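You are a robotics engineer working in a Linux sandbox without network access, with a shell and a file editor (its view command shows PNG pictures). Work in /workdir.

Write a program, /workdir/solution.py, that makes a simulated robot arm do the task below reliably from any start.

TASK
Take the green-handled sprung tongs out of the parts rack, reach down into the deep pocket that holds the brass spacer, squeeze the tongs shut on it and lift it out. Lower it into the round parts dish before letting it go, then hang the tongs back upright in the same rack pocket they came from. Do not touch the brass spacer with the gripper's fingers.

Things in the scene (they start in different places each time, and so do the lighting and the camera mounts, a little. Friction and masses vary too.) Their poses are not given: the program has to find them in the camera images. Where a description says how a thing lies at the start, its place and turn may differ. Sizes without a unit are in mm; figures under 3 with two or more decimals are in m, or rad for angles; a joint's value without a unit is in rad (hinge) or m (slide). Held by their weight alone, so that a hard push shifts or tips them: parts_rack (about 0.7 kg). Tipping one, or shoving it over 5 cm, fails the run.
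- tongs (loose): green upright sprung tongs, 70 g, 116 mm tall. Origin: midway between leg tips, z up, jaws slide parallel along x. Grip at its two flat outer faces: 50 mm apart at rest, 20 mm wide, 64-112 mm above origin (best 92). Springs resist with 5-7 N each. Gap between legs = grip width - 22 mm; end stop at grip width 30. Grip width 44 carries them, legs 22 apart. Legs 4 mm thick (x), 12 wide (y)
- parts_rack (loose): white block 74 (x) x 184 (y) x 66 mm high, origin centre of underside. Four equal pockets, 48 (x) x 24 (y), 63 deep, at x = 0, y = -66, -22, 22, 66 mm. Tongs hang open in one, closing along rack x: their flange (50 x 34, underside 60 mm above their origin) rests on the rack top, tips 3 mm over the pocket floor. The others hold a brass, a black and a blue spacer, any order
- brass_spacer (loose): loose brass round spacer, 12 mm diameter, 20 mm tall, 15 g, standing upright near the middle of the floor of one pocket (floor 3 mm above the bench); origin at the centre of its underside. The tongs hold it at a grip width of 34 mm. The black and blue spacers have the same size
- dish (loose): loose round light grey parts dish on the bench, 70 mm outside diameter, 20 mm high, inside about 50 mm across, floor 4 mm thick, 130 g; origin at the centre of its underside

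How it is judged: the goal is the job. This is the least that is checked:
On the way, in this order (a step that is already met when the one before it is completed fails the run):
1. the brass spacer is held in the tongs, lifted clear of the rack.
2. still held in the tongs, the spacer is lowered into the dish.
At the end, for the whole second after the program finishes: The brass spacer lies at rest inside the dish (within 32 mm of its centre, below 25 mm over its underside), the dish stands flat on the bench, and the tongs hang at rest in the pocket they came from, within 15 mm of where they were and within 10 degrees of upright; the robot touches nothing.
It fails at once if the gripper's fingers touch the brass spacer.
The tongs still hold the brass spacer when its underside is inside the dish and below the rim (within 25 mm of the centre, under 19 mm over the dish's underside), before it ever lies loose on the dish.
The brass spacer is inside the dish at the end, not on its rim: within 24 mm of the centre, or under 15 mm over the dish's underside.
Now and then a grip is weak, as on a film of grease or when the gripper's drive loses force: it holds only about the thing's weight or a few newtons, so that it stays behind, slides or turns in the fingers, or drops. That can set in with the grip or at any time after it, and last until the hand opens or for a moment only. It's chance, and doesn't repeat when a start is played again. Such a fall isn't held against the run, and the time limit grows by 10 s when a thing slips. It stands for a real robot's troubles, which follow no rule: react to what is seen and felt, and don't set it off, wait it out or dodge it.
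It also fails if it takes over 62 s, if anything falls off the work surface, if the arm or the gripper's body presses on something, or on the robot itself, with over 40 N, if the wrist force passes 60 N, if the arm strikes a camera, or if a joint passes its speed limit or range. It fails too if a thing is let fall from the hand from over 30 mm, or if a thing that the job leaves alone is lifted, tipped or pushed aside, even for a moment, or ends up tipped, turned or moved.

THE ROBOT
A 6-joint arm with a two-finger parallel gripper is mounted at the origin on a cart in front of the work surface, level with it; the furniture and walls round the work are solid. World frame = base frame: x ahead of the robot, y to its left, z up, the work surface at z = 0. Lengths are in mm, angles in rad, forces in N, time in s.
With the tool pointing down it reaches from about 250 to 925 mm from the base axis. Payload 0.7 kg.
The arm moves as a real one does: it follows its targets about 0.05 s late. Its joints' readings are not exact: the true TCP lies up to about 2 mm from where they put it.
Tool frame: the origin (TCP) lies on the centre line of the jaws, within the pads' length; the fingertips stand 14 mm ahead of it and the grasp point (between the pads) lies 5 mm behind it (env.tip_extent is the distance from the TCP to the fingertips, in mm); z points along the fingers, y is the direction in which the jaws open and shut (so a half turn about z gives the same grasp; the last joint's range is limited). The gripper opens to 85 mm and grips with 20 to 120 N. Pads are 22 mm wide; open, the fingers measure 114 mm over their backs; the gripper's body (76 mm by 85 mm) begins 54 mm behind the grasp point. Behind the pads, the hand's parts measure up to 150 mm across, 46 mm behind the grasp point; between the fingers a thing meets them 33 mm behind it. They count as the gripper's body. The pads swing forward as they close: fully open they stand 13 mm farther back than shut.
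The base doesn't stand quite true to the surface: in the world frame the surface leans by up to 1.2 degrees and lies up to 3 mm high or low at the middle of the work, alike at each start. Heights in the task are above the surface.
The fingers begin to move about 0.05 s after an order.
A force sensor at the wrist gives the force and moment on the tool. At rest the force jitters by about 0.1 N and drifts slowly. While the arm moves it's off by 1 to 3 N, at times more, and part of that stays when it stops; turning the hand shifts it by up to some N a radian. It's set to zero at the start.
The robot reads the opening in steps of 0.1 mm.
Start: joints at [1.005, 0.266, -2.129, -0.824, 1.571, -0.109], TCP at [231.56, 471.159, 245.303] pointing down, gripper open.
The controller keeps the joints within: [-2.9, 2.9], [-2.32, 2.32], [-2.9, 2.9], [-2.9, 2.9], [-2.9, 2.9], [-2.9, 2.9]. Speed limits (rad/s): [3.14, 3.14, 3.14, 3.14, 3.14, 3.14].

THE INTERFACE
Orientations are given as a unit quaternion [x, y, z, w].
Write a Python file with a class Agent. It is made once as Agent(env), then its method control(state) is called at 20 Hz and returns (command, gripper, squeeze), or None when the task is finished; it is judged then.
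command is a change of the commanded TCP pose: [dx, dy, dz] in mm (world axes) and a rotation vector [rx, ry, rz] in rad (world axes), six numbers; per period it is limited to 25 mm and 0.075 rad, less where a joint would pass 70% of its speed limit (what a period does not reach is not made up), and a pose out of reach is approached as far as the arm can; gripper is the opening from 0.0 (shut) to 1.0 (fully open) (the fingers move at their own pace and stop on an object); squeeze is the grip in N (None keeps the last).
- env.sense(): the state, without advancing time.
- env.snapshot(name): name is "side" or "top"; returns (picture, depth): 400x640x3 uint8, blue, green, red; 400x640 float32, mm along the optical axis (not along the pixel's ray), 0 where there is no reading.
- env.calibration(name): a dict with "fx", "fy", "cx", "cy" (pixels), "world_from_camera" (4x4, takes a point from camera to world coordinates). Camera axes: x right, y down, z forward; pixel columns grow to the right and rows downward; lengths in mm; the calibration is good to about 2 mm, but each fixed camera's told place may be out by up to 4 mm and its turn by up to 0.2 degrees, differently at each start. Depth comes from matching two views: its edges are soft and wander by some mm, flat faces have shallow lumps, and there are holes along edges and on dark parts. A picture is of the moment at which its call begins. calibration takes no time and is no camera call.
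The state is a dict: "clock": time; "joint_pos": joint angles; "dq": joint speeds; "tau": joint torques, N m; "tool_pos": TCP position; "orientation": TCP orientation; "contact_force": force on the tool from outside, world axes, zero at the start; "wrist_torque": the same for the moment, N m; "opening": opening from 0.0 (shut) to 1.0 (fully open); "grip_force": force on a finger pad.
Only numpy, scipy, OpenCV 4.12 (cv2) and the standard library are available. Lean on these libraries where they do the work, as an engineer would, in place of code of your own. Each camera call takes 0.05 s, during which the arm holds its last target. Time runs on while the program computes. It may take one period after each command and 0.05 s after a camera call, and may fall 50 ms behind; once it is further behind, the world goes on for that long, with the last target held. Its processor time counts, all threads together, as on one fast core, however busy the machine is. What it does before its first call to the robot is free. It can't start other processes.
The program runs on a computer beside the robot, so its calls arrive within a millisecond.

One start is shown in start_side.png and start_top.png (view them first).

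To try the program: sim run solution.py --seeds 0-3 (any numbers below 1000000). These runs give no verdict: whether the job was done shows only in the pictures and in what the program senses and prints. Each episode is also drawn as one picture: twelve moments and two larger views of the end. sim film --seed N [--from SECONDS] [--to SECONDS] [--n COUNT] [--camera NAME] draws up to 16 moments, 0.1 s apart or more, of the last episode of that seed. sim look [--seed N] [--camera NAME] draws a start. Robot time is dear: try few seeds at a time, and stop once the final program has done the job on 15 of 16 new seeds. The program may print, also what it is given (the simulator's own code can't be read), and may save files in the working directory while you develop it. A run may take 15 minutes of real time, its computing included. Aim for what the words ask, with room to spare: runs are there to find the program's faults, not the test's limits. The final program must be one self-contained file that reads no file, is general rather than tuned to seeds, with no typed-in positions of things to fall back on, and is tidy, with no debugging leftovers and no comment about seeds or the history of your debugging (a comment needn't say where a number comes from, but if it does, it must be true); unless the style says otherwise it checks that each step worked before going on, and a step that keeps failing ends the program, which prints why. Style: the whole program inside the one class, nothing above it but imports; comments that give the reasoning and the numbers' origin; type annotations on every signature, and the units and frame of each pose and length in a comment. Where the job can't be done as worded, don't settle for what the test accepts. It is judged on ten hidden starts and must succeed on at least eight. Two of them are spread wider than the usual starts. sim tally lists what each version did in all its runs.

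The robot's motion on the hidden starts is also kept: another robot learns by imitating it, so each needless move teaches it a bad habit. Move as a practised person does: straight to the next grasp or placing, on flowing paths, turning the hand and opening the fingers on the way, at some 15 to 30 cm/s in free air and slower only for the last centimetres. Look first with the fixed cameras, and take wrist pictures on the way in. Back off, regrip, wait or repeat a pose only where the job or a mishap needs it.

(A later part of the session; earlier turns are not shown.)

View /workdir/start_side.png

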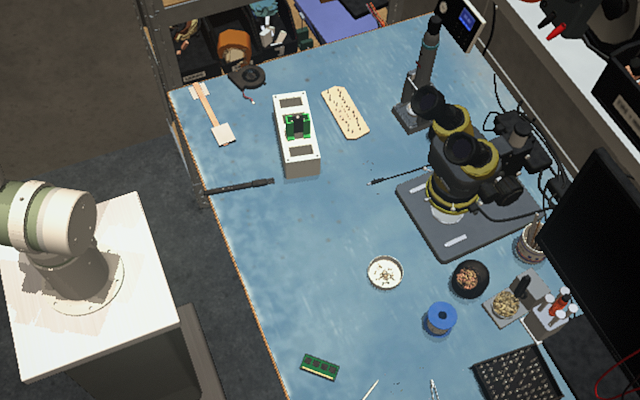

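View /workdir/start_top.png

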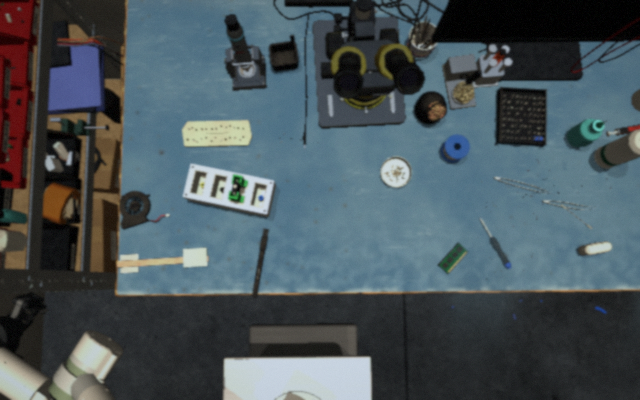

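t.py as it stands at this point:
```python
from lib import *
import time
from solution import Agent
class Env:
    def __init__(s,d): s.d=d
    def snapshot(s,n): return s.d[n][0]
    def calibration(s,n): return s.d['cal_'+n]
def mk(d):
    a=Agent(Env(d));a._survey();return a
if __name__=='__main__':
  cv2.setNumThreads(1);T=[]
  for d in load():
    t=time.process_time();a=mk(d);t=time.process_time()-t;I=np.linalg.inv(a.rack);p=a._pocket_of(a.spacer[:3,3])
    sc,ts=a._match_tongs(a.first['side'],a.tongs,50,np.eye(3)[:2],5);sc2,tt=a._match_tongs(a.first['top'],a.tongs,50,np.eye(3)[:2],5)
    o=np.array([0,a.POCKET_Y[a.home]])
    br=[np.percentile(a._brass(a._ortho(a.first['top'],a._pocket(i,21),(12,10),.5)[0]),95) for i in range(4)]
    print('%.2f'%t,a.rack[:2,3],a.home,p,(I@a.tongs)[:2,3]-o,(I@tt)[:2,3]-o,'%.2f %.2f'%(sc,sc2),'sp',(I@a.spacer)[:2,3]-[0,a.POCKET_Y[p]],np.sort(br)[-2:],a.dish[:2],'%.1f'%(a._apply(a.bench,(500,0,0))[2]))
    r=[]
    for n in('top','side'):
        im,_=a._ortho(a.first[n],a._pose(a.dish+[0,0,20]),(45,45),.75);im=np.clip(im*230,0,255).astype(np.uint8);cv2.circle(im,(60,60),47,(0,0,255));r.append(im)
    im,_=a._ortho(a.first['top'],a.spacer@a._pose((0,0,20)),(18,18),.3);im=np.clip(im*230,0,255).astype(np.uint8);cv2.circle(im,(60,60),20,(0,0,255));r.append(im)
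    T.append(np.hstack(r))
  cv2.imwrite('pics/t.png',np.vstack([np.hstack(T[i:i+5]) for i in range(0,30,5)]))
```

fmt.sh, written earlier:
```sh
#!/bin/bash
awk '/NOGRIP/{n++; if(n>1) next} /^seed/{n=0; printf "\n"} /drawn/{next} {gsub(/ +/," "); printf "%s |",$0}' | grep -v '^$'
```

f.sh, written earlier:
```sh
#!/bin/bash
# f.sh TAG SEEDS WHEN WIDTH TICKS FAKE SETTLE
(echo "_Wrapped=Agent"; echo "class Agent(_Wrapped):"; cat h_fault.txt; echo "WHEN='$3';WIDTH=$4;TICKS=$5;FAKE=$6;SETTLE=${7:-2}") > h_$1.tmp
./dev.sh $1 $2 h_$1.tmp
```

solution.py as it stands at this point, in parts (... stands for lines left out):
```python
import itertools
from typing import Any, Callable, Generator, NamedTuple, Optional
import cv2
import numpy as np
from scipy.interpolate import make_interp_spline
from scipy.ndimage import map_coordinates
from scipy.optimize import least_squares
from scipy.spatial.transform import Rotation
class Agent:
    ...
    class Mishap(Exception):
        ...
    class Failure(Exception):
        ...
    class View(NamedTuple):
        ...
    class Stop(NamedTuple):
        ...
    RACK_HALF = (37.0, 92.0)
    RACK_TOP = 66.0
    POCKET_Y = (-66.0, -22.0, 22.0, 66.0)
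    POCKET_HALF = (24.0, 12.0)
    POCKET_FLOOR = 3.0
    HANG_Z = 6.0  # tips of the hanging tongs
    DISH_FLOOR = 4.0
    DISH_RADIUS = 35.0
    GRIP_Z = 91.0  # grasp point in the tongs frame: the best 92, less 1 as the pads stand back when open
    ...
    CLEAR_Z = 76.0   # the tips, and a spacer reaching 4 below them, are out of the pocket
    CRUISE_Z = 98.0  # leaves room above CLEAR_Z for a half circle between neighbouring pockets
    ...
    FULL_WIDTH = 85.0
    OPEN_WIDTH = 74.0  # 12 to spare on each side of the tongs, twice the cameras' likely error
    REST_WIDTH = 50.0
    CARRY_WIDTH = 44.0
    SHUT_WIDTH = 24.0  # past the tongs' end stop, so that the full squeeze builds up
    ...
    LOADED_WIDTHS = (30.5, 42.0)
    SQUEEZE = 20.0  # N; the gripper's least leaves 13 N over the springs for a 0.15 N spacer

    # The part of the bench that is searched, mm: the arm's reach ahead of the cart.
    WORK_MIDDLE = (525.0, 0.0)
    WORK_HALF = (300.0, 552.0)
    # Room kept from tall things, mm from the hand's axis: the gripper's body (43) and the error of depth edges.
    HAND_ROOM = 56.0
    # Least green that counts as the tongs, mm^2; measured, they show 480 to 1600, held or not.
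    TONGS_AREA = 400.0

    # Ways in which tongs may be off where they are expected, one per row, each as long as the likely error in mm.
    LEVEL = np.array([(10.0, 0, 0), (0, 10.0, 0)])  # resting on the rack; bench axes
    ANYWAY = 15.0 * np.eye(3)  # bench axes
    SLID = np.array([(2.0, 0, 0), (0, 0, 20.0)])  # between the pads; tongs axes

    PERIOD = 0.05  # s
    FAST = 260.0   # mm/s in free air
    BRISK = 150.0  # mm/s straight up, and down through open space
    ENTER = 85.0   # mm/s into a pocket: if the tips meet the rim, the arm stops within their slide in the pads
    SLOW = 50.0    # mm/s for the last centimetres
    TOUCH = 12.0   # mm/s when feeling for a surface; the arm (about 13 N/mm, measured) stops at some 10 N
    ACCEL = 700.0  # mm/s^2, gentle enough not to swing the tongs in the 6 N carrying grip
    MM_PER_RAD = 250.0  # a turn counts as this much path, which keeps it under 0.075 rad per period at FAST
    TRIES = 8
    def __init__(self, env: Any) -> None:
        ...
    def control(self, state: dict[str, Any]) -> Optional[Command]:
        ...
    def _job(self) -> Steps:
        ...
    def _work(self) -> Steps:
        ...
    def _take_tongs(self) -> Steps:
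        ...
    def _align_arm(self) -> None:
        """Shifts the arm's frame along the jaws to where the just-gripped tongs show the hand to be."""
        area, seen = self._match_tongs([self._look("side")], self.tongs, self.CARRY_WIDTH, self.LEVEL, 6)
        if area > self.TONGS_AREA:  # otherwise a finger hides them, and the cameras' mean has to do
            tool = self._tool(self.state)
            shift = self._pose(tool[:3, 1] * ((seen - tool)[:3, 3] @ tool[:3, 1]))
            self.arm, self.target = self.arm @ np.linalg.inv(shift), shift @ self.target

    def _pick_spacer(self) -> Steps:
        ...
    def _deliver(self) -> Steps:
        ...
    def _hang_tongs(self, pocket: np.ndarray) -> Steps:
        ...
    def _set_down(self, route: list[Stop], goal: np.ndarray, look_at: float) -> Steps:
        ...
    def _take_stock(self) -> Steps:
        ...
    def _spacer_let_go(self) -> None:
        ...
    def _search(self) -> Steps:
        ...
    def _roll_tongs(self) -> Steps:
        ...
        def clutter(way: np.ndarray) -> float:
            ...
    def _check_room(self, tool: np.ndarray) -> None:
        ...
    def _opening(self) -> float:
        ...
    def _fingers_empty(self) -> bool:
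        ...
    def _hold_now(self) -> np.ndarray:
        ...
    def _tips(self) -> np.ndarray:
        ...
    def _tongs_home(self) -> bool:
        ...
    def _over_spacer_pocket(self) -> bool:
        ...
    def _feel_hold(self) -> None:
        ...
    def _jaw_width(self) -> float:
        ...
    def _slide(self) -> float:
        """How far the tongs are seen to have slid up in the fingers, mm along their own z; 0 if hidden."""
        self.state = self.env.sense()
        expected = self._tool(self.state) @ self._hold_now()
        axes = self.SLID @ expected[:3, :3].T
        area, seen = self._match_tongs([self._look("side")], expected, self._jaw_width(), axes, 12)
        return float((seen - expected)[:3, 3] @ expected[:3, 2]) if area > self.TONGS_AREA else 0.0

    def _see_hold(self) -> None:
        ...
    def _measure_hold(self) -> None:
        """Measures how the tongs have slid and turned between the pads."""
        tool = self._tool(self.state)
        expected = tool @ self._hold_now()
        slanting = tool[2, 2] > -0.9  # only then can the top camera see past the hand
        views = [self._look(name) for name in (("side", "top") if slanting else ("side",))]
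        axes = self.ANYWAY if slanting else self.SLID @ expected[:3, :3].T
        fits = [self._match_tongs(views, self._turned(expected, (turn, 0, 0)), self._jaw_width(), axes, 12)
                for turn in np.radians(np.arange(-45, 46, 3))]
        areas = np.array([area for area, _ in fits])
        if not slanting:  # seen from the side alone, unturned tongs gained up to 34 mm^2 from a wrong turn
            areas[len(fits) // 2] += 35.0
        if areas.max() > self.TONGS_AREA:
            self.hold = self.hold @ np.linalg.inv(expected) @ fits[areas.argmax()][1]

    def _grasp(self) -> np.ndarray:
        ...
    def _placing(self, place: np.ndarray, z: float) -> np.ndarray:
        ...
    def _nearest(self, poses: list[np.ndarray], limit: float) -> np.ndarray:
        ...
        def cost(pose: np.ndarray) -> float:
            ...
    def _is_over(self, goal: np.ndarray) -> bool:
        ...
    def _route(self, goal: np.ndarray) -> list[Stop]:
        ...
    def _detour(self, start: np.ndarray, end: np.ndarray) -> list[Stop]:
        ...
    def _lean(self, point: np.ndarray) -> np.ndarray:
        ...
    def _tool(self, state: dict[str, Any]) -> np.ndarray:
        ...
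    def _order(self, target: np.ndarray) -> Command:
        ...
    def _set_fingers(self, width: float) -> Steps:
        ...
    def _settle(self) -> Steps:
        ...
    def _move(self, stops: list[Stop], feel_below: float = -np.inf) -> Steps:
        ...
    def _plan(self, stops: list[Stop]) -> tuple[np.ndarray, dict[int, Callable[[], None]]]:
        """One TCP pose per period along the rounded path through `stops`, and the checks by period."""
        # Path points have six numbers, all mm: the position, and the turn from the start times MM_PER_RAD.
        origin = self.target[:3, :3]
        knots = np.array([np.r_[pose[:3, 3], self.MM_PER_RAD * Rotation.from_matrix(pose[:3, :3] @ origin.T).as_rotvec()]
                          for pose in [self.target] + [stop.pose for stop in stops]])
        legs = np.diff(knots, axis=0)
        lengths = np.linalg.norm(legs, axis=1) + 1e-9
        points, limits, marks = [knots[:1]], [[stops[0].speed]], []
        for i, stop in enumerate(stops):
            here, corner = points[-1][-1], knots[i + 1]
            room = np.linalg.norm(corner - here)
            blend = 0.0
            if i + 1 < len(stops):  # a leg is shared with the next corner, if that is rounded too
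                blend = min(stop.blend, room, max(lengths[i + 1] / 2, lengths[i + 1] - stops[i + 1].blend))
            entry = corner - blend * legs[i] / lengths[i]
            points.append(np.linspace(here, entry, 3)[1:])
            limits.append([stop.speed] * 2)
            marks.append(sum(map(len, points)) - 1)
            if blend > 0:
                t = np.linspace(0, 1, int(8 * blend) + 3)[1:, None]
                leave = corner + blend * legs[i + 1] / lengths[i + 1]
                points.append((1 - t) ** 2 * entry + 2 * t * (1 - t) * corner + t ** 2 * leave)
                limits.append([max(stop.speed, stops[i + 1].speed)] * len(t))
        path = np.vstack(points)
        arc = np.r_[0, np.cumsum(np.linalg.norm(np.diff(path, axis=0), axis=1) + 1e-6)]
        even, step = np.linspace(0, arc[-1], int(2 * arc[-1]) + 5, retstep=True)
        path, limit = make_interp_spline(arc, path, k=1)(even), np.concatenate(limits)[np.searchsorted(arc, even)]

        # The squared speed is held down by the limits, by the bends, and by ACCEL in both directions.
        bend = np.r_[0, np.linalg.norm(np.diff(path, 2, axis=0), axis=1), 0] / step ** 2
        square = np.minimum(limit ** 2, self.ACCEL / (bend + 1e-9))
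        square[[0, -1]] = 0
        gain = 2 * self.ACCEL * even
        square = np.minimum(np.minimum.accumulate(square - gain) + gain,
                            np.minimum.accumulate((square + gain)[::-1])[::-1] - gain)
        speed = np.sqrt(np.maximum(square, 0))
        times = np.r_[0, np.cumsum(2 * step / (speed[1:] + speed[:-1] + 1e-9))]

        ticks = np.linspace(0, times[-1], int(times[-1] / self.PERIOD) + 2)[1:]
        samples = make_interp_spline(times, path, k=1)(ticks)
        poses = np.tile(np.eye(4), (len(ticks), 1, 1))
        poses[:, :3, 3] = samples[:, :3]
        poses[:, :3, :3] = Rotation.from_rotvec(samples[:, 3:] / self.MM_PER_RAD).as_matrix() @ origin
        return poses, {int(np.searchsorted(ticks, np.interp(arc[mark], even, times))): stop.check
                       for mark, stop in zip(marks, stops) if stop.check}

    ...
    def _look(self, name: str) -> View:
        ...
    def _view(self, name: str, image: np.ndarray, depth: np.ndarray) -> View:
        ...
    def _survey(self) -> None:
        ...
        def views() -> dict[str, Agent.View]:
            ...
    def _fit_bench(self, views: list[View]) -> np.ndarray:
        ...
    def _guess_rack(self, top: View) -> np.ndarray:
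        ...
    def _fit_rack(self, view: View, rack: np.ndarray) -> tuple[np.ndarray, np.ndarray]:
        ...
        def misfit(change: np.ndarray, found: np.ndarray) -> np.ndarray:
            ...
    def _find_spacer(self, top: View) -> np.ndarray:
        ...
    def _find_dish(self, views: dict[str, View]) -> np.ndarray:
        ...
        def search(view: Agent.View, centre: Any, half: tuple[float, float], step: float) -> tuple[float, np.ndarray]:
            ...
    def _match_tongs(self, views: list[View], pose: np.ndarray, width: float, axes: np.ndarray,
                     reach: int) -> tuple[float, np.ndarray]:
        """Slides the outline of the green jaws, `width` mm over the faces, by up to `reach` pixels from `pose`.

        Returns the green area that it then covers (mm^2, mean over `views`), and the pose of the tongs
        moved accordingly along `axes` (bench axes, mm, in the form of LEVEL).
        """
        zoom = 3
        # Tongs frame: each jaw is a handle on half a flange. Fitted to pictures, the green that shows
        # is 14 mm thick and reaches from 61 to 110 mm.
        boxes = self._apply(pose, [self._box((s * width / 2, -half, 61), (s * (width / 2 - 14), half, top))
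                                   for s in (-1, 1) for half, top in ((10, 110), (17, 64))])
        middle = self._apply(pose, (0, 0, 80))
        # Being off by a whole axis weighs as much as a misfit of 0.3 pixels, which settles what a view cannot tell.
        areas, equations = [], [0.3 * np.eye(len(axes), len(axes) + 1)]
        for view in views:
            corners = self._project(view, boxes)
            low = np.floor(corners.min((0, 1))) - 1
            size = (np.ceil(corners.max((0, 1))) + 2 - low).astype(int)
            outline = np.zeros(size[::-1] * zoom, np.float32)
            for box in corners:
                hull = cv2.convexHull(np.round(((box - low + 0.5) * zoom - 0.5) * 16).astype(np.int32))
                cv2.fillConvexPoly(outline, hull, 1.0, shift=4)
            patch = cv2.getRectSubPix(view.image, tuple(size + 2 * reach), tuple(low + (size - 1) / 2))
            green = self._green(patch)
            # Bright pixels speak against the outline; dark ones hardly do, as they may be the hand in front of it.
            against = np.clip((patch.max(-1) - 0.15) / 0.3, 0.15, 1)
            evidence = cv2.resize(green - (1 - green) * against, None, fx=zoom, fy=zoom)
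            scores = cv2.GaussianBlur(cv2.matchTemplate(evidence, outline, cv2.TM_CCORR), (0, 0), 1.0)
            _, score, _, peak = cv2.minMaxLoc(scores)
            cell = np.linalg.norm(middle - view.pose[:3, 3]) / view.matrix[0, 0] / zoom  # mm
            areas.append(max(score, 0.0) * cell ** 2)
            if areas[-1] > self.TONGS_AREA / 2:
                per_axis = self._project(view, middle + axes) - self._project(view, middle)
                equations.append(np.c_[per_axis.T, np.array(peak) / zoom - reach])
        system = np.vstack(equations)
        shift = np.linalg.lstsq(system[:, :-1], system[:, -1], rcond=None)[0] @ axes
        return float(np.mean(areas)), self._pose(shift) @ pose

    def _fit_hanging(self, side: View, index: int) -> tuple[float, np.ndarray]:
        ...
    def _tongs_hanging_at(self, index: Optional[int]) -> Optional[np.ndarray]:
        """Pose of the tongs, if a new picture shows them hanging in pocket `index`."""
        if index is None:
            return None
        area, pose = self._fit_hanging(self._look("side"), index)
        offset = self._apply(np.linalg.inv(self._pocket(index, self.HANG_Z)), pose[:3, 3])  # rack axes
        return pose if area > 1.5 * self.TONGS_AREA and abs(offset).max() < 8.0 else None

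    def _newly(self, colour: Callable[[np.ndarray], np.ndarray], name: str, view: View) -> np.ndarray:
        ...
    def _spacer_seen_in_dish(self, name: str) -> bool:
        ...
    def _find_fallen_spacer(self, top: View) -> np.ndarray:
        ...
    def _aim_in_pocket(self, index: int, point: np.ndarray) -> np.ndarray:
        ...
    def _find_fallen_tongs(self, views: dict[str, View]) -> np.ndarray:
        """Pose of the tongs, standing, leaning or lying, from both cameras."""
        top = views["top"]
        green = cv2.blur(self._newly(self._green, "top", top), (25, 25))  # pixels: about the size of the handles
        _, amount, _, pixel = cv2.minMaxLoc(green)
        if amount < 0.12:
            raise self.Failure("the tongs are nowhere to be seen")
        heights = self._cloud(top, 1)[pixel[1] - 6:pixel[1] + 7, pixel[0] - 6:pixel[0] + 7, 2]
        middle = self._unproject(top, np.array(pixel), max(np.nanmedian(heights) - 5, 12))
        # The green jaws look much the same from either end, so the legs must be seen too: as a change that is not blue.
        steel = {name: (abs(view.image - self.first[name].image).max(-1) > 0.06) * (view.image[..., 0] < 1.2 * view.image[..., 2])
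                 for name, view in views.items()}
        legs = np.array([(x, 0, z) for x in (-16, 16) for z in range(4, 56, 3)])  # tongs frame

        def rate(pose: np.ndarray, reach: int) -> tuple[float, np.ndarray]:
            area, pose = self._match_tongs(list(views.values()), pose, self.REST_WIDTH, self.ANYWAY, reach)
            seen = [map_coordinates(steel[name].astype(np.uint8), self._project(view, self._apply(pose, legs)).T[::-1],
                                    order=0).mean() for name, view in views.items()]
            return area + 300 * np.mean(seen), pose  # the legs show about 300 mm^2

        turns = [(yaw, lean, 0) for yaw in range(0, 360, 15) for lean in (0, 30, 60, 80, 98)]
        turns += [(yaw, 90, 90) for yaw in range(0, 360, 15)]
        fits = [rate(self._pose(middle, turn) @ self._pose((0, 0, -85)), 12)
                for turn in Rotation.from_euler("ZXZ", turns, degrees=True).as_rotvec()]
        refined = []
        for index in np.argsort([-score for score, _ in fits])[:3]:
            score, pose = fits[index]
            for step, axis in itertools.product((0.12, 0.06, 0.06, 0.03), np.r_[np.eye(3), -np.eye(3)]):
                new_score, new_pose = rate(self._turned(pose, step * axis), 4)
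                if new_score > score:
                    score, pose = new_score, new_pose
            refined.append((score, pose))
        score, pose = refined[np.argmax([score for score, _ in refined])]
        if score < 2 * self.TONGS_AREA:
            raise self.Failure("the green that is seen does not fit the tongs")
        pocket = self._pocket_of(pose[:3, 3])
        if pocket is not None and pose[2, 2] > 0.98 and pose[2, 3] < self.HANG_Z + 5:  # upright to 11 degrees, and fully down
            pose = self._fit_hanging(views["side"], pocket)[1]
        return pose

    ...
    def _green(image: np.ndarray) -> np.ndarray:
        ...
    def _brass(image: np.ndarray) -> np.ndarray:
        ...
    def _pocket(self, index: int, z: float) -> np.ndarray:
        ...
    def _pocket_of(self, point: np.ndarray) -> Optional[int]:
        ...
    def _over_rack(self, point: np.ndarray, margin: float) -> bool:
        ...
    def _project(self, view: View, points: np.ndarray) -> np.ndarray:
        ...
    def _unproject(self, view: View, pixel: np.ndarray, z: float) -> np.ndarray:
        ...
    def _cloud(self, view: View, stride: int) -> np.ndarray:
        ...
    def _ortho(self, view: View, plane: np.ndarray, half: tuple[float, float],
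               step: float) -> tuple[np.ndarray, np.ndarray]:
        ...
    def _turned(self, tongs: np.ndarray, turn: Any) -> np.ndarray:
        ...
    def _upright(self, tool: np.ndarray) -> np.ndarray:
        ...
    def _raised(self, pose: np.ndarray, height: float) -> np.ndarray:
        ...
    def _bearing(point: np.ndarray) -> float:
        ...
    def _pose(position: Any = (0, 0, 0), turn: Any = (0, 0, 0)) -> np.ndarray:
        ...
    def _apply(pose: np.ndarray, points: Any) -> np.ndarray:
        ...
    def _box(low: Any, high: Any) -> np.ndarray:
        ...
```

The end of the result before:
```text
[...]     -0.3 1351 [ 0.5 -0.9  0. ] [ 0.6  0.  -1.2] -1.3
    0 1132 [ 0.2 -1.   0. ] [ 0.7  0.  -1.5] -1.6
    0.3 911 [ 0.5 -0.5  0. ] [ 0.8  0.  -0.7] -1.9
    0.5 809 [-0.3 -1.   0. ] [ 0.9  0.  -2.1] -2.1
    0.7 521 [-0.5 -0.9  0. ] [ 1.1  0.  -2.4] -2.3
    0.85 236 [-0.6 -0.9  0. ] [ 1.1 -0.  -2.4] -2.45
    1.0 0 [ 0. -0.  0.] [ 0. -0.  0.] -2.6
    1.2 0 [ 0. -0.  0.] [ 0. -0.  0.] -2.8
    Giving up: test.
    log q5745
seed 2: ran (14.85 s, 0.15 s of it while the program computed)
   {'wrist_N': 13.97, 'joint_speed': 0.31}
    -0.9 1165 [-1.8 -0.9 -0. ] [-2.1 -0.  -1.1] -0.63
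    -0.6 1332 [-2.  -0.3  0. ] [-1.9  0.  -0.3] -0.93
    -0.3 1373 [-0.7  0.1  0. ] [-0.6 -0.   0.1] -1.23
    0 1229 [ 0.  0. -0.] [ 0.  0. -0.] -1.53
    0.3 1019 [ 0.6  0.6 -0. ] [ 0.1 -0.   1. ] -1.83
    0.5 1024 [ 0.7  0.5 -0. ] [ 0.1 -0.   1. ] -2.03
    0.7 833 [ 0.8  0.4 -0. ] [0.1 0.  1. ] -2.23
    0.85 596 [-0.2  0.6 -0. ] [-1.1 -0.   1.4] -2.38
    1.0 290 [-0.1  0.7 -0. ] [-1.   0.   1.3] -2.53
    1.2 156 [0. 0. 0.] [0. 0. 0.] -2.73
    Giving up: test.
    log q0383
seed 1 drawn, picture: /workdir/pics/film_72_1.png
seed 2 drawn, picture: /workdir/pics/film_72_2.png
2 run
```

```bash
cd /workdir; python3 - <<'E'
s=open('solution.py').read()
def rep(a,b,n=1):
    global s
    assert s.count(a)==n,a
    s=s.replace(a,b)
i=s.index("    # Least green that counts");j=s.index("    # Ways in which")
s=s[:i]+'''    # Least green, mm^2, that counts. Half hidden by a finger, 240 still placed the tongs within 2.5 mm;
    # in the open they showed 900 to 1600.
    GLIMPSE_AREA = 200.0
    TONGS_AREA = 550.0

'''+s[j:]
rep("if area > self.TONGS_AREA:  #","if area > self.GLIMPSE_AREA:  #")
rep("if area > self.TONGS_AREA else 0.0","if area > self.GLIMPSE_AREA else 0.0")
rep("areas.max() > self.TONGS_AREA","areas.max() > self.GLIMPSE_AREA")
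rep("self.TONGS_AREA / 2","self.GLIMPSE_AREA")
rep("1.5 * self.TONGS_AREA","self.TONGS_AREA")
rep("score < 2 * self.TONGS_AREA","score < self.TONGS_AREA + 200")
open('solution.py','w').write(s)
E
sed -n 95,470p solution.py; awk 'length>120{print FILENAME": "FNR": "length}' solution.py; wc -l solution.py
```

```text
    ENTER = 85.0   # mm/s into a pocket: if the tips meet the rim, the arm stops within their slide in the pads
    SLOW = 50.0    # mm/s for the last centimetres
    TOUCH = 12.0   # mm/s when feeling for a surface; the arm (about 13 N/mm, measured) stops at some 10 N
    ACCEL = 700.0  # mm/s^2, gentle enough not to swing the tongs in the 6 N carrying grip
    MM_PER_RAD = 250.0  # a turn counts as this much path, which keeps it under 0.075 rad per period at FAST
    TRIES = 8

    def __init__(self, env: Any) -> None:
        self.env = env
        self.state: dict[str, Any] = {}
        self.bench = np.eye(4)  # bench frame in the cameras' world frame, mm
        self.arm = np.eye(4)    # bench frame in the arm's world frame, mm
        self.camera_shift = {"top": np.zeros(3), "side": np.zeros(3)}  # mm, bench axes
        self.white = {"top": np.ones(3), "side": np.ones(3)}
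        self.first: dict[str, Agent.View] = {}  # the pictures at the start
        self.lookout = np.eye(4)  # TCP pose at the start, which leaves both cameras a clear view
        self.target = np.eye(4)   # commanded TCP pose
        self.width = self.FULL_WIDTH  # commanded opening, mm
        self.rack = np.eye(4)  # pose of the rack
        self.dish = np.zeros(3)  # centre of the dish's underside
        self.scene = np.zeros((0, 3))  # points on everything that the top camera saw at the start
        self.tall = np.zeros((0, 3))   # those of them that the hand cannot pass over
        self.home = 0  # index of the tongs' own pocket
        self.tongs: Optional[np.ndarray] = None   # pose of the tongs when not held, if known
        self.spacer: Optional[np.ndarray] = None  # pose under the spacer, x the way to close on it, if known
        self.hold: Optional[np.ndarray] = None    # pose of the held tongs in the tool frame, at CARRY_WIDTH
        self.overhang = 0.0  # mm that the held spacer reaches below the tips
        self.loaded = False     # the spacer is in the tongs
        self.shaky = False      # the grip has slipped or is askew, and is to be renewed
        self.delivered = False  # the spacer has been set down in the dish
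        self.bumps = 0  # descents that were blocked since the tongs last hung
        self.steps = self._job()

    def control(self, state: dict[str, Any]) -> Optional[Command]:
        self.state = state
        try:
            return next(self.steps, None)
        except self.Failure as why:
            print(f"Giving up: {why}.")
            return None

    # ---------------------------------------------------------------- the job

    def _job(self) -> Steps:
        self._survey()
        self.target = self.lookout = self._tool(self.state)
        for _ in range(self.TRIES):
            try:
                yield from self._work()
                print("Done: the spacer is in the dish and the tongs hang in their pocket.")
                return
            except self.Mishap as why:
                print(f"At {self.state['clock']:.1f} s: {why}.")
                yield from self._take_stock()
        raise self.Failure(f"things went wrong {self.TRIES} times")

    def _work(self) -> Steps:
        """Does whichever step is next until the job is seen to be done."""
        while True:
            if self.hold is None:
                if self.tongs is None or (self.spacer is None and self._tongs_home()):
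                    yield from self._search()
                if self.delivered and self._tongs_home():
                    return
                yield from self._roll_tongs() if abs(self.tongs[2, 0]) > 0.6 else self._take_tongs()
            elif self.shaky and self._over_spacer_pocket():
                # The nearest place to renew the grip; a held spacer goes back where it stood.
                yield from self._hang_tongs(self.spacer)
            elif self.loaded:
                yield from self._deliver()
            elif self.shaky or self.delivered or self.spacer is None:
                yield from self._hang_tongs(self._pocket(self.home, 0))
            else:
                yield from self._pick_spacer()

    def _take_tongs(self) -> Steps:
        grasp = self._grasp()  # TCP pose
        self.width = self.OPEN_WIDTH
        # A grip on fallen tongs is too uncertain to work with: it only serves to put them back in the rack.
        self.shaky = grasp[2, 2] > -0.99 or abs(self.tongs[2, 3] - self.HANG_Z) > 0.5
        stops = []
        if self.shaky:
            # Slanting on the way would fold the elbow to its limit, so the hand comes upright and slants at the end.
            yield from self._move([self.Stop(self._upright(self._raised(grasp, 150)), self.FAST, 40),
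                                   self.Stop(self._raised(grasp, 70), self.FAST)])
            yield from self._settle()
        elif not self._is_over(grasp):
            # The curve ends 35 mm up, as the fingertips come level with the top of the tongs.
            stops = [self.Stop(self._raised(grasp, 100), self.FAST, 65), self.Stop(self._raised(grasp, 15), self.BRISK)]
        yield from self._move(stops + [self.Stop(grasp, self.SLOW if self.shaky else self.ENTER)])
        yield from self._set_fingers(self.CARRY_WIDTH)
        if self.state["grip_force"] < 2.0 or abs(self._opening() - self.CARRY_WIDTH) > 2.0:  # the springs give 5 to 7 N
            raise self.Mishap("the fingers did not close on the tongs")

        if not self.shaky:
            self._align_arm()
        # The pads square the tongs up and centre them, wherever they were thought to be.
        hold = np.linalg.inv(self._tool(self.state)) @ self.tongs
        self.hold = self._turned(hold, np.cross((1, 0, 0), hold[1, :3] * np.sign(hold[1, 0])))
        self.hold[1, 3] = 0.0

    def _align_arm(self) -> None:
        """Shifts the arm's frame along the jaws to where the just-gripped tongs show the hand to be."""
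        area, seen = self._match_tongs([self._look("side")], self.tongs, self.CARRY_WIDTH, self.LEVEL, 6)
        if area > self.GLIMPSE_AREA:  # otherwise a finger hides them, and the cameras' mean has to do
            tool = self._tool(self.state)
            shift = self._pose(tool[:3, 1] * ((seen - tool)[:3, 3] @ tool[:3, 1]))
            self.arm, self.target = self.arm @ np.linalg.inv(shift), shift @ self.target

    def _pick_spacer(self) -> Steps:
        floor = self.spacer[2, 3]
        # The squeeze swings the pads 2 mm down, and the flange must still clear the rack by 1 mm.
        # Elsewhere the tips go lower, to reach under the middle of a spacer lying on its side.
        depth = floor + (6.0 if self._pocket_of(self.spacer[:3, 3]) is not None else 4.0)
        goal = self._placing(self.spacer, depth)  # TCP pose
        stops = self._route(goal)
        if stops:
            stops += [self.Stop(self._raised(goal, self.CLEAR_Z - depth), self.BRISK),
                      self.Stop(self._raised(goal, 18), self.ENTER)]  # the tips are 4 mm over the spacer's top
        yield from self._move(stops + [self.Stop(goal, self.SLOW)])
        yield from self._set_fingers(self.SHUT_WIDTH)
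        if self._opening() > self.LOADED_WIDTHS[1]:
            raise self.Mishap("the tongs did not shut")
        if self._opening() < self.LOADED_WIDTHS[0]:
            self.spacer = None
            raise self.Mishap("the tongs shut on nothing")
        self.loaded, self.overhang = True, self._tips()[2, 3] - floor

    def _deliver(self) -> Steps:
        # The hand turns as the base does: that spares the last joint and keeps the tongs in the side camera's view.
        tips = self._tips()
        yaw = np.arctan2(tips[1, 0], tips[0, 0]) + self._bearing(self.dish) - self._bearing(tips[:3, 3])
        place = self._pose(self.dish, self._lean(self.dish)) @ self._pose(turn=(0, 0, yaw))  # pose of the tongs
        goal = self._placing(place, self.DISH_FLOOR + self.overhang)  # TCP pose
        yield from self._set_down(self._route(goal), goal, 25.0)  # 25 mm up the spacer is just over the rim
        if self._opening() < self.LOADED_WIDTHS[0]:
            raise self.Mishap("the spacer is gone from the tongs")
        self.loaded, self.delivered, self.spacer = False, True, place
        yield from self._set_fingers(self.CARRY_WIDTH)

    def _hang_tongs(self, pocket: np.ndarray) -> Steps:
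        """Hangs the tongs at `pocket` (a pose whose height is ignored) and lets go."""
        height = self.CLEAR_Z - self.HANG_Z  # mm of straight descent
        # Tips that keep meeting the rim are off in y, which the side camera sees least well: try 6 mm to either side.
        pocket = pocket @ self._pose((0, (0, 0, 6, -6)[self.bumps % 4], 0))
        goal = self._placing(pocket, self.HANG_Z)  # TCP pose
        route = self._route(goal)
        if self.shaky and route:
            # Tongs that sit askew are measured afresh just over the pocket.
            yield from self._move(route + [self.Stop(self._raised(goal, height + 6), self.BRISK)])
            yield from self._take_stock()
            if self.hold is None:
                raise self.Mishap("the tongs fell")
            goal, route = self._placing(pocket, self.HANG_Z), []
        yield from self._set_down(route, goal, height)
        self.hold, self.loaded, self.bumps = None, False, 0
        yield from self._set_fingers(self.OPEN_WIDTH)
        if self.delivered or self.shaky and goal[2, 2] > -0.99:
            # 55 mm takes the fingertips clear of the tongs.
            yield from self._move([self.Stop(self.target @ self._pose((0, 0, -55)), self.BRISK)])
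        self.tongs = self._tongs_hanging_at(self._pocket_of(pocket[:3, 3]))
        if self.tongs is None:
            raise self.Mishap("the tongs are not seen hanging in the pocket")
        if self.delivered and not any(self._spacer_seen_in_dish(name) for name in self.first):
            self.spacer = None
            raise self.Mishap("the spacer is not seen in the dish")

    def _set_down(self, route: list[Stop], goal: np.ndarray, look_at: float) -> Steps:
        """Follows `route`, checks the hold `look_at` mm over `goal` (TCP pose), and lowers until the load is borne.

        The height is known to about 2 mm, or 5 after a slip; feeling starts twice that far above it.
        """
        margin = 10.0 if self.shaky else 4.0
        stops = route + [self.Stop(self._raised(goal, look_at), self.BRISK, check=self._see_hold),
                         self.Stop(self._raised(goal, 12), self.SLOW if self.shaky else self.ENTER)]
        if not route and self._pocket_of(self._tips()[:3, 3]) is not None:
            stops = []  # the legs are in the pocket already
        stops += [self.Stop(self._raised(goal, margin), self.SLOW), self.Stop(self._raised(goal, -margin - 1), self.TOUCH)]
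        borne = yield from self._move(stops, feel_below=goal[2, 3] + margin - 0.5)
        if not borne and self._slide() < 2.0:
            # In a weak grip the tongs slide up instead of pressing; anything else means they are still in the air.
            raise self.Mishap("nothing was met where the surface should be")

    # ---------------------------------------------------------------- mishaps

    def _take_stock(self) -> Steps:
        """Comes to rest and finds out what is still held, and how."""
        yield from self._settle()
        if self.hold is not None:
            self.shaky = True
            if self.loaded and not self.LOADED_WIDTHS[0] < self._opening() < self.LOADED_WIDTHS[1]:
                self._spacer_let_go()
            if not self.loaded and not self._fingers_empty():
                yield from self._set_fingers(self.CARRY_WIDTH)
            if not self._fingers_empty():
                self._measure_hold()
                return
            beneath = self._pocket_of(self._tips()[:3, 3] * (1, 1, 0))
        else:
            beneath = None if self.tongs is None else self._pocket_of(self.tongs[:3, 3])
        self.hold = None
        yield from self._set_fingers(self.OPEN_WIDTH)
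        self.tongs = self._tongs_hanging_at(beneath)

    def _spacer_let_go(self) -> None:
        """Notes where the spacer can be, now that the tongs have lost it."""
        self.loaded = False
        tips = self._tips()[:3, 3]
        # The loss is felt about 10 mm late; with its underside now under 8 mm, it had been lowered past the rim.
        if np.linalg.norm((tips - self.dish)[:2]) < 15 and tips[2] - self.overhang < 8:
            self.delivered, self.spacer = True, self._pose(self.dish)
        elif not (self._over_spacer_pocket() and (self._fingers_empty() or tips[2] < 25)):
            self.spacer = None

    def _search(self) -> Steps:
        """Takes the empty hand out of the cameras' way and finds the tongs and the spacer anew."""
        rise = max(self.lookout[2, 3] - self.target[2, 3], 0.0)
        yield from self._move([self.Stop(self._raised(self.target, rise / 2), self.BRISK, 20),
                               self.Stop(self._upright(self._raised(self.target, rise)), self.FAST, 40),
                               self.Stop(self.lookout, self.FAST)])
        yield from self._settle()
        views = {name: self._look(name) for name in self.first}
        if self.tongs is None:
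            self.tongs = self._find_fallen_tongs(views)
        if self._tongs_home():  # fallen tongs may hide the spacer and the dish, so they are put back first
            self.dish = self._find_dish(views)
            self.spacer = self._find_fallen_spacer(views["top"])
            self.delivered &= bool(np.linalg.norm((self.spacer[:3, 3] - self.dish)[:2]) < self.DISH_RADIUS - 5)

    def _roll_tongs(self) -> Steps:
        """Rolls over tongs that lie on one of their grip faces, so that both faces can be reached."""
        handle = self._apply(self.tongs, (0, 0, self.GRIP_Z))  # 25 mm above what they lie on
        across = self.tongs[:3, 1] * (1, 1, 0) / np.linalg.norm(self.tongs[:2, 1])

        def clutter(way: np.ndarray) -> float:
            """Height of what stands where the hand would lean, mm."""
            near = np.linalg.norm(self.scene[:, :2] - (handle + 100 * way)[:2], axis=1) < 70
            return float(self.scene[near, 2].max(initial=0.0))

        way = min((across, -across), key=clutter)
        # TCP pose that pinches the 20 mm sides of the upper jaw.
        pinch = self._nearest([self._pose(handle + (0, 0, 23), (0, 0, self._bearing(way) + turn))
                               @ self._pose(turn=(np.pi, 0, 0)) for turn in (-np.pi / 2, np.pi / 2)], 2.4)
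        # They roll about the flange's corner, well past the 0.6 rad at which they balance, and fall the rest.
        corner = handle + 17 * way - (0, 0, 25)
        rolled = [self._pose(corner + (0, 0, 1), turn * np.cross((0, 0, 1), way)) @ self._pose(-corner) @ pinch
                  for turn in (0.0, 0.5, 1.0)]
        self._check_room(pinch)
        self._check_room(rolled[-1])
        self.width, self.tongs = 44.0, None
        yield from self._move([self.Stop(self._raised(pinch, 110), self.FAST, 65), self.Stop(pinch, self.ENTER)])
        yield from self._set_fingers(10.0)
        yield from self._move([self.Stop(pose, self.BRISK, 10) for pose in rolled])
        yield from self._set_fingers(44.0)
        yield from self._move([self.Stop(self.target @ self._pose((0, 0, -50)), self.BRISK)])
        raise self.Mishap("the tongs lay on a grip face and had to be rolled over")

    def _check_room(self, tool: np.ndarray) -> None:
        """Raises Failure if the open hand at the TCP pose `tool` would run into the rack."""
        # Tool frame, mm: the fingers' backs, the knuckles and the front of the body.
        hand = np.vstack([self._box((-x, -y, z), (x, y, z)) * (1, share, 1) for share in (0.3, 0.65, 1)
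                          for x, y, z in ((11, 52, 0), (11, 57, -25), (18, 75, -50), (38, 43, -59))])
        if any(point[2] < self.RACK_TOP and self._over_rack(point, 2) for point in self._apply(tool, hand)):
            raise self.Failure("the tongs have fallen too close to the rack for the hand to reach them")

    # ---------------------------------------------------------------- holding

    def _opening(self) -> float:
        """Measured width between the pads, mm."""
        return self.FULL_WIDTH * self.state["opening"]

    def _fingers_empty(self) -> bool:
        """Whether the fingers have reached their commanded width (to 2 mm) with nothing pushing back."""
        return self.state["grip_force"] < 1.0 and self._opening() < self.width + 2.0

    def _hold_now(self) -> np.ndarray:
        """Pose of the tongs in the tool frame, mm, allowing for the pads' 13 mm swing (close to a parabola)."""
        swing = 13.0 * (self.CARRY_WIDTH ** 2 - self._opening() ** 2) / self.FULL_WIDTH ** 2
        return self._pose((0, 0, swing)) @ self.hold

    def _tips(self) -> np.ndarray:
        """Pose of the held tongs at the commanded TCP pose."""
        return self.target @ self._hold_now()

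    def _tongs_home(self) -> bool:
        return self._pocket_of(self.tongs[:3, 3]) == self.home

    def _over_spacer_pocket(self) -> bool:
        """Whether the tips are within 8 mm of straight over the spacer's place in a pocket."""
        return (self.spacer is not None and self._pocket_of(self.spacer[:3, 3]) is not None
                and np.linalg.norm((self._tips() - self.spacer)[:2, 3]) < 8.0)

    def _feel_hold(self) -> None:
        """Raises Mishap if the fingers no longer feel what they should be holding."""
        if self.hold is None:
            return
        if self._fingers_empty():
            raise self.Mishap("the tongs slipped out of the fingers")
        if self.loaded and not self.LOADED_WIDTHS[0] < self._opening() < self.LOADED_WIDTHS[1]:
            raise self.Mishap("the tongs lost the spacer")
        if not self.shaky and self._opening() > self.CARRY_WIDTH + 2.0:
            raise self.Mishap("the springs forced the fingers open")

    def _jaw_width(self) -> float:
        """Width over the held tongs, mm; squeezed on the spacer it is 34, though the opening reads less."""
        return float(np.clip(self._opening(), 34.0, self.REST_WIDTH))

    def _slide(self) -> float:
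        """How far the tongs are seen to have slid up in the fingers, mm along their own z; 0 if hidden."""
        self.state = self.env.sense()
        expected = self._tool(self.state) @ self._hold_now()
        axes = self.SLID @ expected[:3, :3].T
        area, seen = self._match_tongs([self._look("side")], expected, self._jaw_width(), axes, 12)
        return float((seen - expected)[:3, 3] @ expected[:3, 2]) if area > self.GLIMPSE_AREA else 0.0

    def _see_hold(self) -> None:
        """Raises Mishap if the tongs have slid; in a sound grip the reading stayed within 4 mm."""
        slide = self._slide()
        if abs(slide) > 5.0 and self.target[2, 2] < -0.95:  # a slanting hand hides too much of them
            raise self.Mishap(f"the tongs slid {abs(slide):.0f} mm in the fingers")

    def _measure_hold(self) -> None:
        """Measures how the tongs have slid and turned between the pads."""
        tool = self._tool(self.state)
        expected = tool @ self._hold_now()
        slanting = tool[2, 2] > -0.9  # only then can the top camera see past the hand
        views = [self._look(name) for name in (("side", "top") if slanting else ("side",))]
        axes = self.ANYWAY if slanting else self.SLID @ expected[:3, :3].T
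        fits = [self._match_tongs(views, self._turned(expected, (turn, 0, 0)), self._jaw_width(), axes, 12)
                for turn in np.radians(np.arange(-45, 46, 3))]
        areas = np.array([area for area, _ in fits])
        if not slanting:  # seen from the side alone, unturned tongs gained up to 34 mm^2 from a wrong turn
            areas[len(fits) // 2] += 35.0
        if areas.max() > self.GLIMPSE_AREA:
            self.hold = self.hold @ np.linalg.inv(expected) @ fits[areas.argmax()][1]

    def _grasp(self) -> np.ndarray:
        """TCP pose for gripping the loose tongs by their outer faces."""
        # Lying tongs are taken with the hand slanting 0.65 rad; it slants by the rest to hang them.
        lean = np.arctan2(self.tongs[2, 1], self.tongs[2, 2])
        turn = np.clip(lean, -0.65, 0.65) - lean
        pads = self.tongs @ self._pose((0, 0, self.GRIP_Z), (turn, 0, 0))
        grasp = self._nearest([pads @ self._pose((0, 0, -5), np.pi * np.array([1, sign, 0]) / np.sqrt(2))
                               for sign in (1, -1)], 2.4)
        # The fingertips' corners (tool frame: 22 mm wide, 11 ahead at CARRY_WIDTH) stay 3 mm over what the tongs lie on.
        corners = self._apply(grasp, self._box((-11, -30, 0), (11, 30, 11)))
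        ground = self.RACK_TOP if grasp[2, 3] > self.RACK_TOP and self._over_rack(grasp[:3, 3], 10) else 0.0
        grasp = self._raised(grasp, max(ground + 3 - corners[:, 2].min(), 0.0))
        self._check_room(grasp)
        return grasp

    def _placing(self, place: np.ndarray, z: float) -> np.ndarray:
        """TCP pose that puts the held tongs at the pose `place`, but with their tips `z` mm above the bench."""
        place = self._raised(place, z - place[2, 3])
        return self._nearest([place @ self._pose(turn=(0, 0, turn)) @ np.linalg.inv(self._hold_now())
                              for turn in (0, np.pi)], 2.8)

    def _nearest(self, poses: list[np.ndarray], limit: float) -> np.ndarray:
        """Of two TCP poses a half turn apart, the nearer one that keeps the last joint within `limit` rad."""
        def cost(pose: np.ndarray) -> float:
            turn = np.angle(complex(*pose[:2, 1]) / complex(*self.target[:2, 1]))
            joint = self.state["joint_pos"][5] + self._bearing(pose[:3, 3]) - self._bearing(self.target[:3, 3]) - turn
            return abs(turn) + 10.0 * (abs(joint) > limit)

        return min(poses, key=cost)

    # ---------------------------------------------------------------- paths

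    def _is_over(self, goal: np.ndarray) -> bool:
        """Whether the hand is within 12 mm and 0.3 rad of straight over `goal` (TCP pose)."""
        turn = Rotation.from_matrix(goal[:3, :3] @ self.target[:3, :3].T).magnitude()
        return bool(np.linalg.norm((goal - self.target)[:2, 3]) < 12.0 and turn < 0.3)

    def _route(self, goal: np.ndarray) -> list[Stop]:
        """Waypoints that lift the held tongs and bring them over `goal` (TCP pose); none if they are there."""
        if self._is_over(goal):
solution.py: 272: 123
solution.py: 439: 121
solution.py: 573: 121
solution.py: 868: 130
solution.py: 894: 126
985 solution.py
```

```bash
cd /workdir; python3 - <<'E'
s=open('solution.py').read()
def rep(a,b,n=1):
    global s
    assert s.count(a)==n,a
    s=s.replace(a,b)
rep('''        if self.delivered and not any(self._spacer_seen_in_dish(name) for name in self.first):
            self.spacer = None
            raise self.Mishap("the spacer is not seen in the dish")
''','')
rep('''                if self.delivered and self._tongs_home():
                    return
                yield from self._roll_tongs() if abs(self.tongs[2, 0]) > 0.6 else self._take_tongs()
''','''                if self.delivered and self._tongs_home():
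                    if any(self._spacer_seen_in_dish(name) for name in self.first):
                        return
                    self.spacer = None
                    raise self.Mishap("the spacer is not seen in the dish")
                on_grip_face = abs(self.tongs[2, 0]) > 0.6  # their jaws' axis points more up than along
                yield from (self._roll_tongs() if on_grip_face else self._take_tongs())
''')
rep("points more up than along","is steeper than 37 degrees")
rep('''        if self.delivered or self.shaky and goal[2, 2] > -0.99:
            # 55 mm takes the fingertips clear of the tongs.
''','''        if self.delivered or goal[2, 2] > -0.99:
            # 55 mm takes the fingertips clear of the tongs; an upright hand that is to regrip just stays.
''')
rep('''stops += [self.Stop(self._raised(goal, margin), self.SLOW), self''','''stops += [self.Stop(self._raised(goal, margin), self.SLOW),
                  self''')
rep("# The fingertips' corners (tool frame: 22 mm wide, 11 ahead at CARRY_WIDTH) stay 3 mm over what the tongs lie on.","# The fingertips (tool frame: 22 mm wide, 11 ahead at CARRY_WIDTH) stay 3 mm over what the tongs lie on.")
rep('''        knots = np.array([np.r_[pose[:3, 3], self.MM_PER_RAD * Rotation.from_matrix(pose[:3, :3] @ origin.T).as_rotvec()]
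                          for pose in [self.target] + [stop.pose for stop in stops]])
''','''        poses = np.array([self.target] + [stop.pose for stop in stops])
        knots = np.c_[poses[:, :3, 3], self.MM_PER_RAD * Rotation.from_matrix(poses[:, :3, :3] @ origin.T).as_rotvec()]
''')
rep(".max(-1) > 0.06) * (view.image[..., 0] < 1.2 * view.image[..., 2])\n                 for name",".max(-1) > 0.06)\n                 & (view.image[..., 0] < 1.2 * view.image[..., 2]) for name")
rep("self.HANG_Z + 5:  # upright to 11 degrees, and fully down","self.HANG_Z + 5:  # upright and fully down")
rep("a slanting hand hides too much of them","a slanting hand can hide them from the side")
rep("        self.width, self.tongs = 44.0, None\n","        around, shut = 44.0, 10.0  # mm between the pads: 12 to spare on each side, and well past the sides\n        self.width, self.tongs = around, None\n")
rep("_set_fingers(10.0)","_set_fingers(shut)");rep("_set_fingers(44.0)","_set_fingers(around)")
rep("    def _take_tongs(self) -> Steps:\n",'    def _take_tongs(self) -> Steps:\n        """Grips the loose tongs at CARRY_WIDTH and notes how they sit in the hand."""\n')
rep("    def _pick_spacer(self) -> Steps:\n",'    def _pick_spacer(self) -> Steps:\n        """Lowers the legs round the spacer and squeezes; `floor` and `depth` are mm above the bench."""\n')
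rep("    def _deliver(self) -> Steps:\n",'    def _deliver(self) -> Steps:\n        """Carries the spacer to the dish, stands it on the floor and opens the tongs."""\n')
open('solution.py','w').write(s)
E
awk 'length>120{print FNR": "length}' solution.py; OMP_NUM_THREADS=1 python3 - <<'E'
from t import *
for d in load(): a=mk(d)
a.state=d['state'];a.target=a._tool(a.state);print(len(a._plan([a.Stop(a.target,100,20),a.Stop(a.target,100,20),a.Stop(a.target,100)])[0]))
E
sim run solution.py --seeds 100-107 | sed 's/peaks (.*limit)://' | ./fmt.sh
```

```text
1
seed 100: ran (24.91 s, 0.51 s of it while the program computed) | {'wrist_N': 9.97, 'joint_speed': 0.25} | printed: | At 8.9 s: the tongs slid 9 mm in the fingers. | At 15.6 s: met something on the way down. | At 16.7 s: met something on the way down. | At 17.9 s: met something on the way down. | At 20.0 s: met something on the way down. | At 21.1 s: met something on the way down. | At 22.2 s: met something on the way down. | At 23.3 s: met something on the way down. | Giving up: things went wrong 8 times. |
seed 101: ran (15.81 s, 0.16 s of it while the program computed) | {'wrist_N': 13.29, 'joint_speed': 0.26} | printed: | Done: the spacer is in the dish and the tongs hang in their pocket. |
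seed 102: ran (17.3 s, 0.2 s of it while the program computed) | {'wrist_N': 10.02, 'joint_speed': 0.24} | printed: | At 8.8 s: the tongs slid 9 mm in the fingers. | Done: the spacer is in the dish and the tongs hang in their pocket. |
seed 103: ran (18.21 s, 0.26 s of it while the program computed) | {'wrist_N': 11.71, 'joint_speed': 0.22} | printed: | At 8.6 s: the tongs slid 7 mm in the fingers. | Done: the spacer is in the dish and the tongs hang in their pocket. |
seed 104: ran (15.5 s, 0.15 s of it while the program computed) | {'wrist_N': 12.13, 'joint_speed': 0.23} | printed: | Done: the spacer is in the dish and the tongs hang in their pocket. |
seed 105: ran (14.9 s, 0.15 s of it while the program computed) | {'wrist_N': 12.03, 'joint_speed': 0.27} | printed: | Done: the spacer is in the dish and the tongs hang in their pocket. |
seed 106: ran (14.71 s, 0.16 s of it while the program computed) | {'wrist_N': 13.29, 'joint_speed': 0.25} | printed: | Done: the spacer is in the dish and the tongs hang in their pocket. |
seed 107: ran (14.79 s, 0.14 s of it while the program computed) | {'wrist_N': 12.11, 'joint_speed': 0.24} | printed: | Done: the spacer is in the dish and the tongs hang in their pocket. |
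8 run |
```

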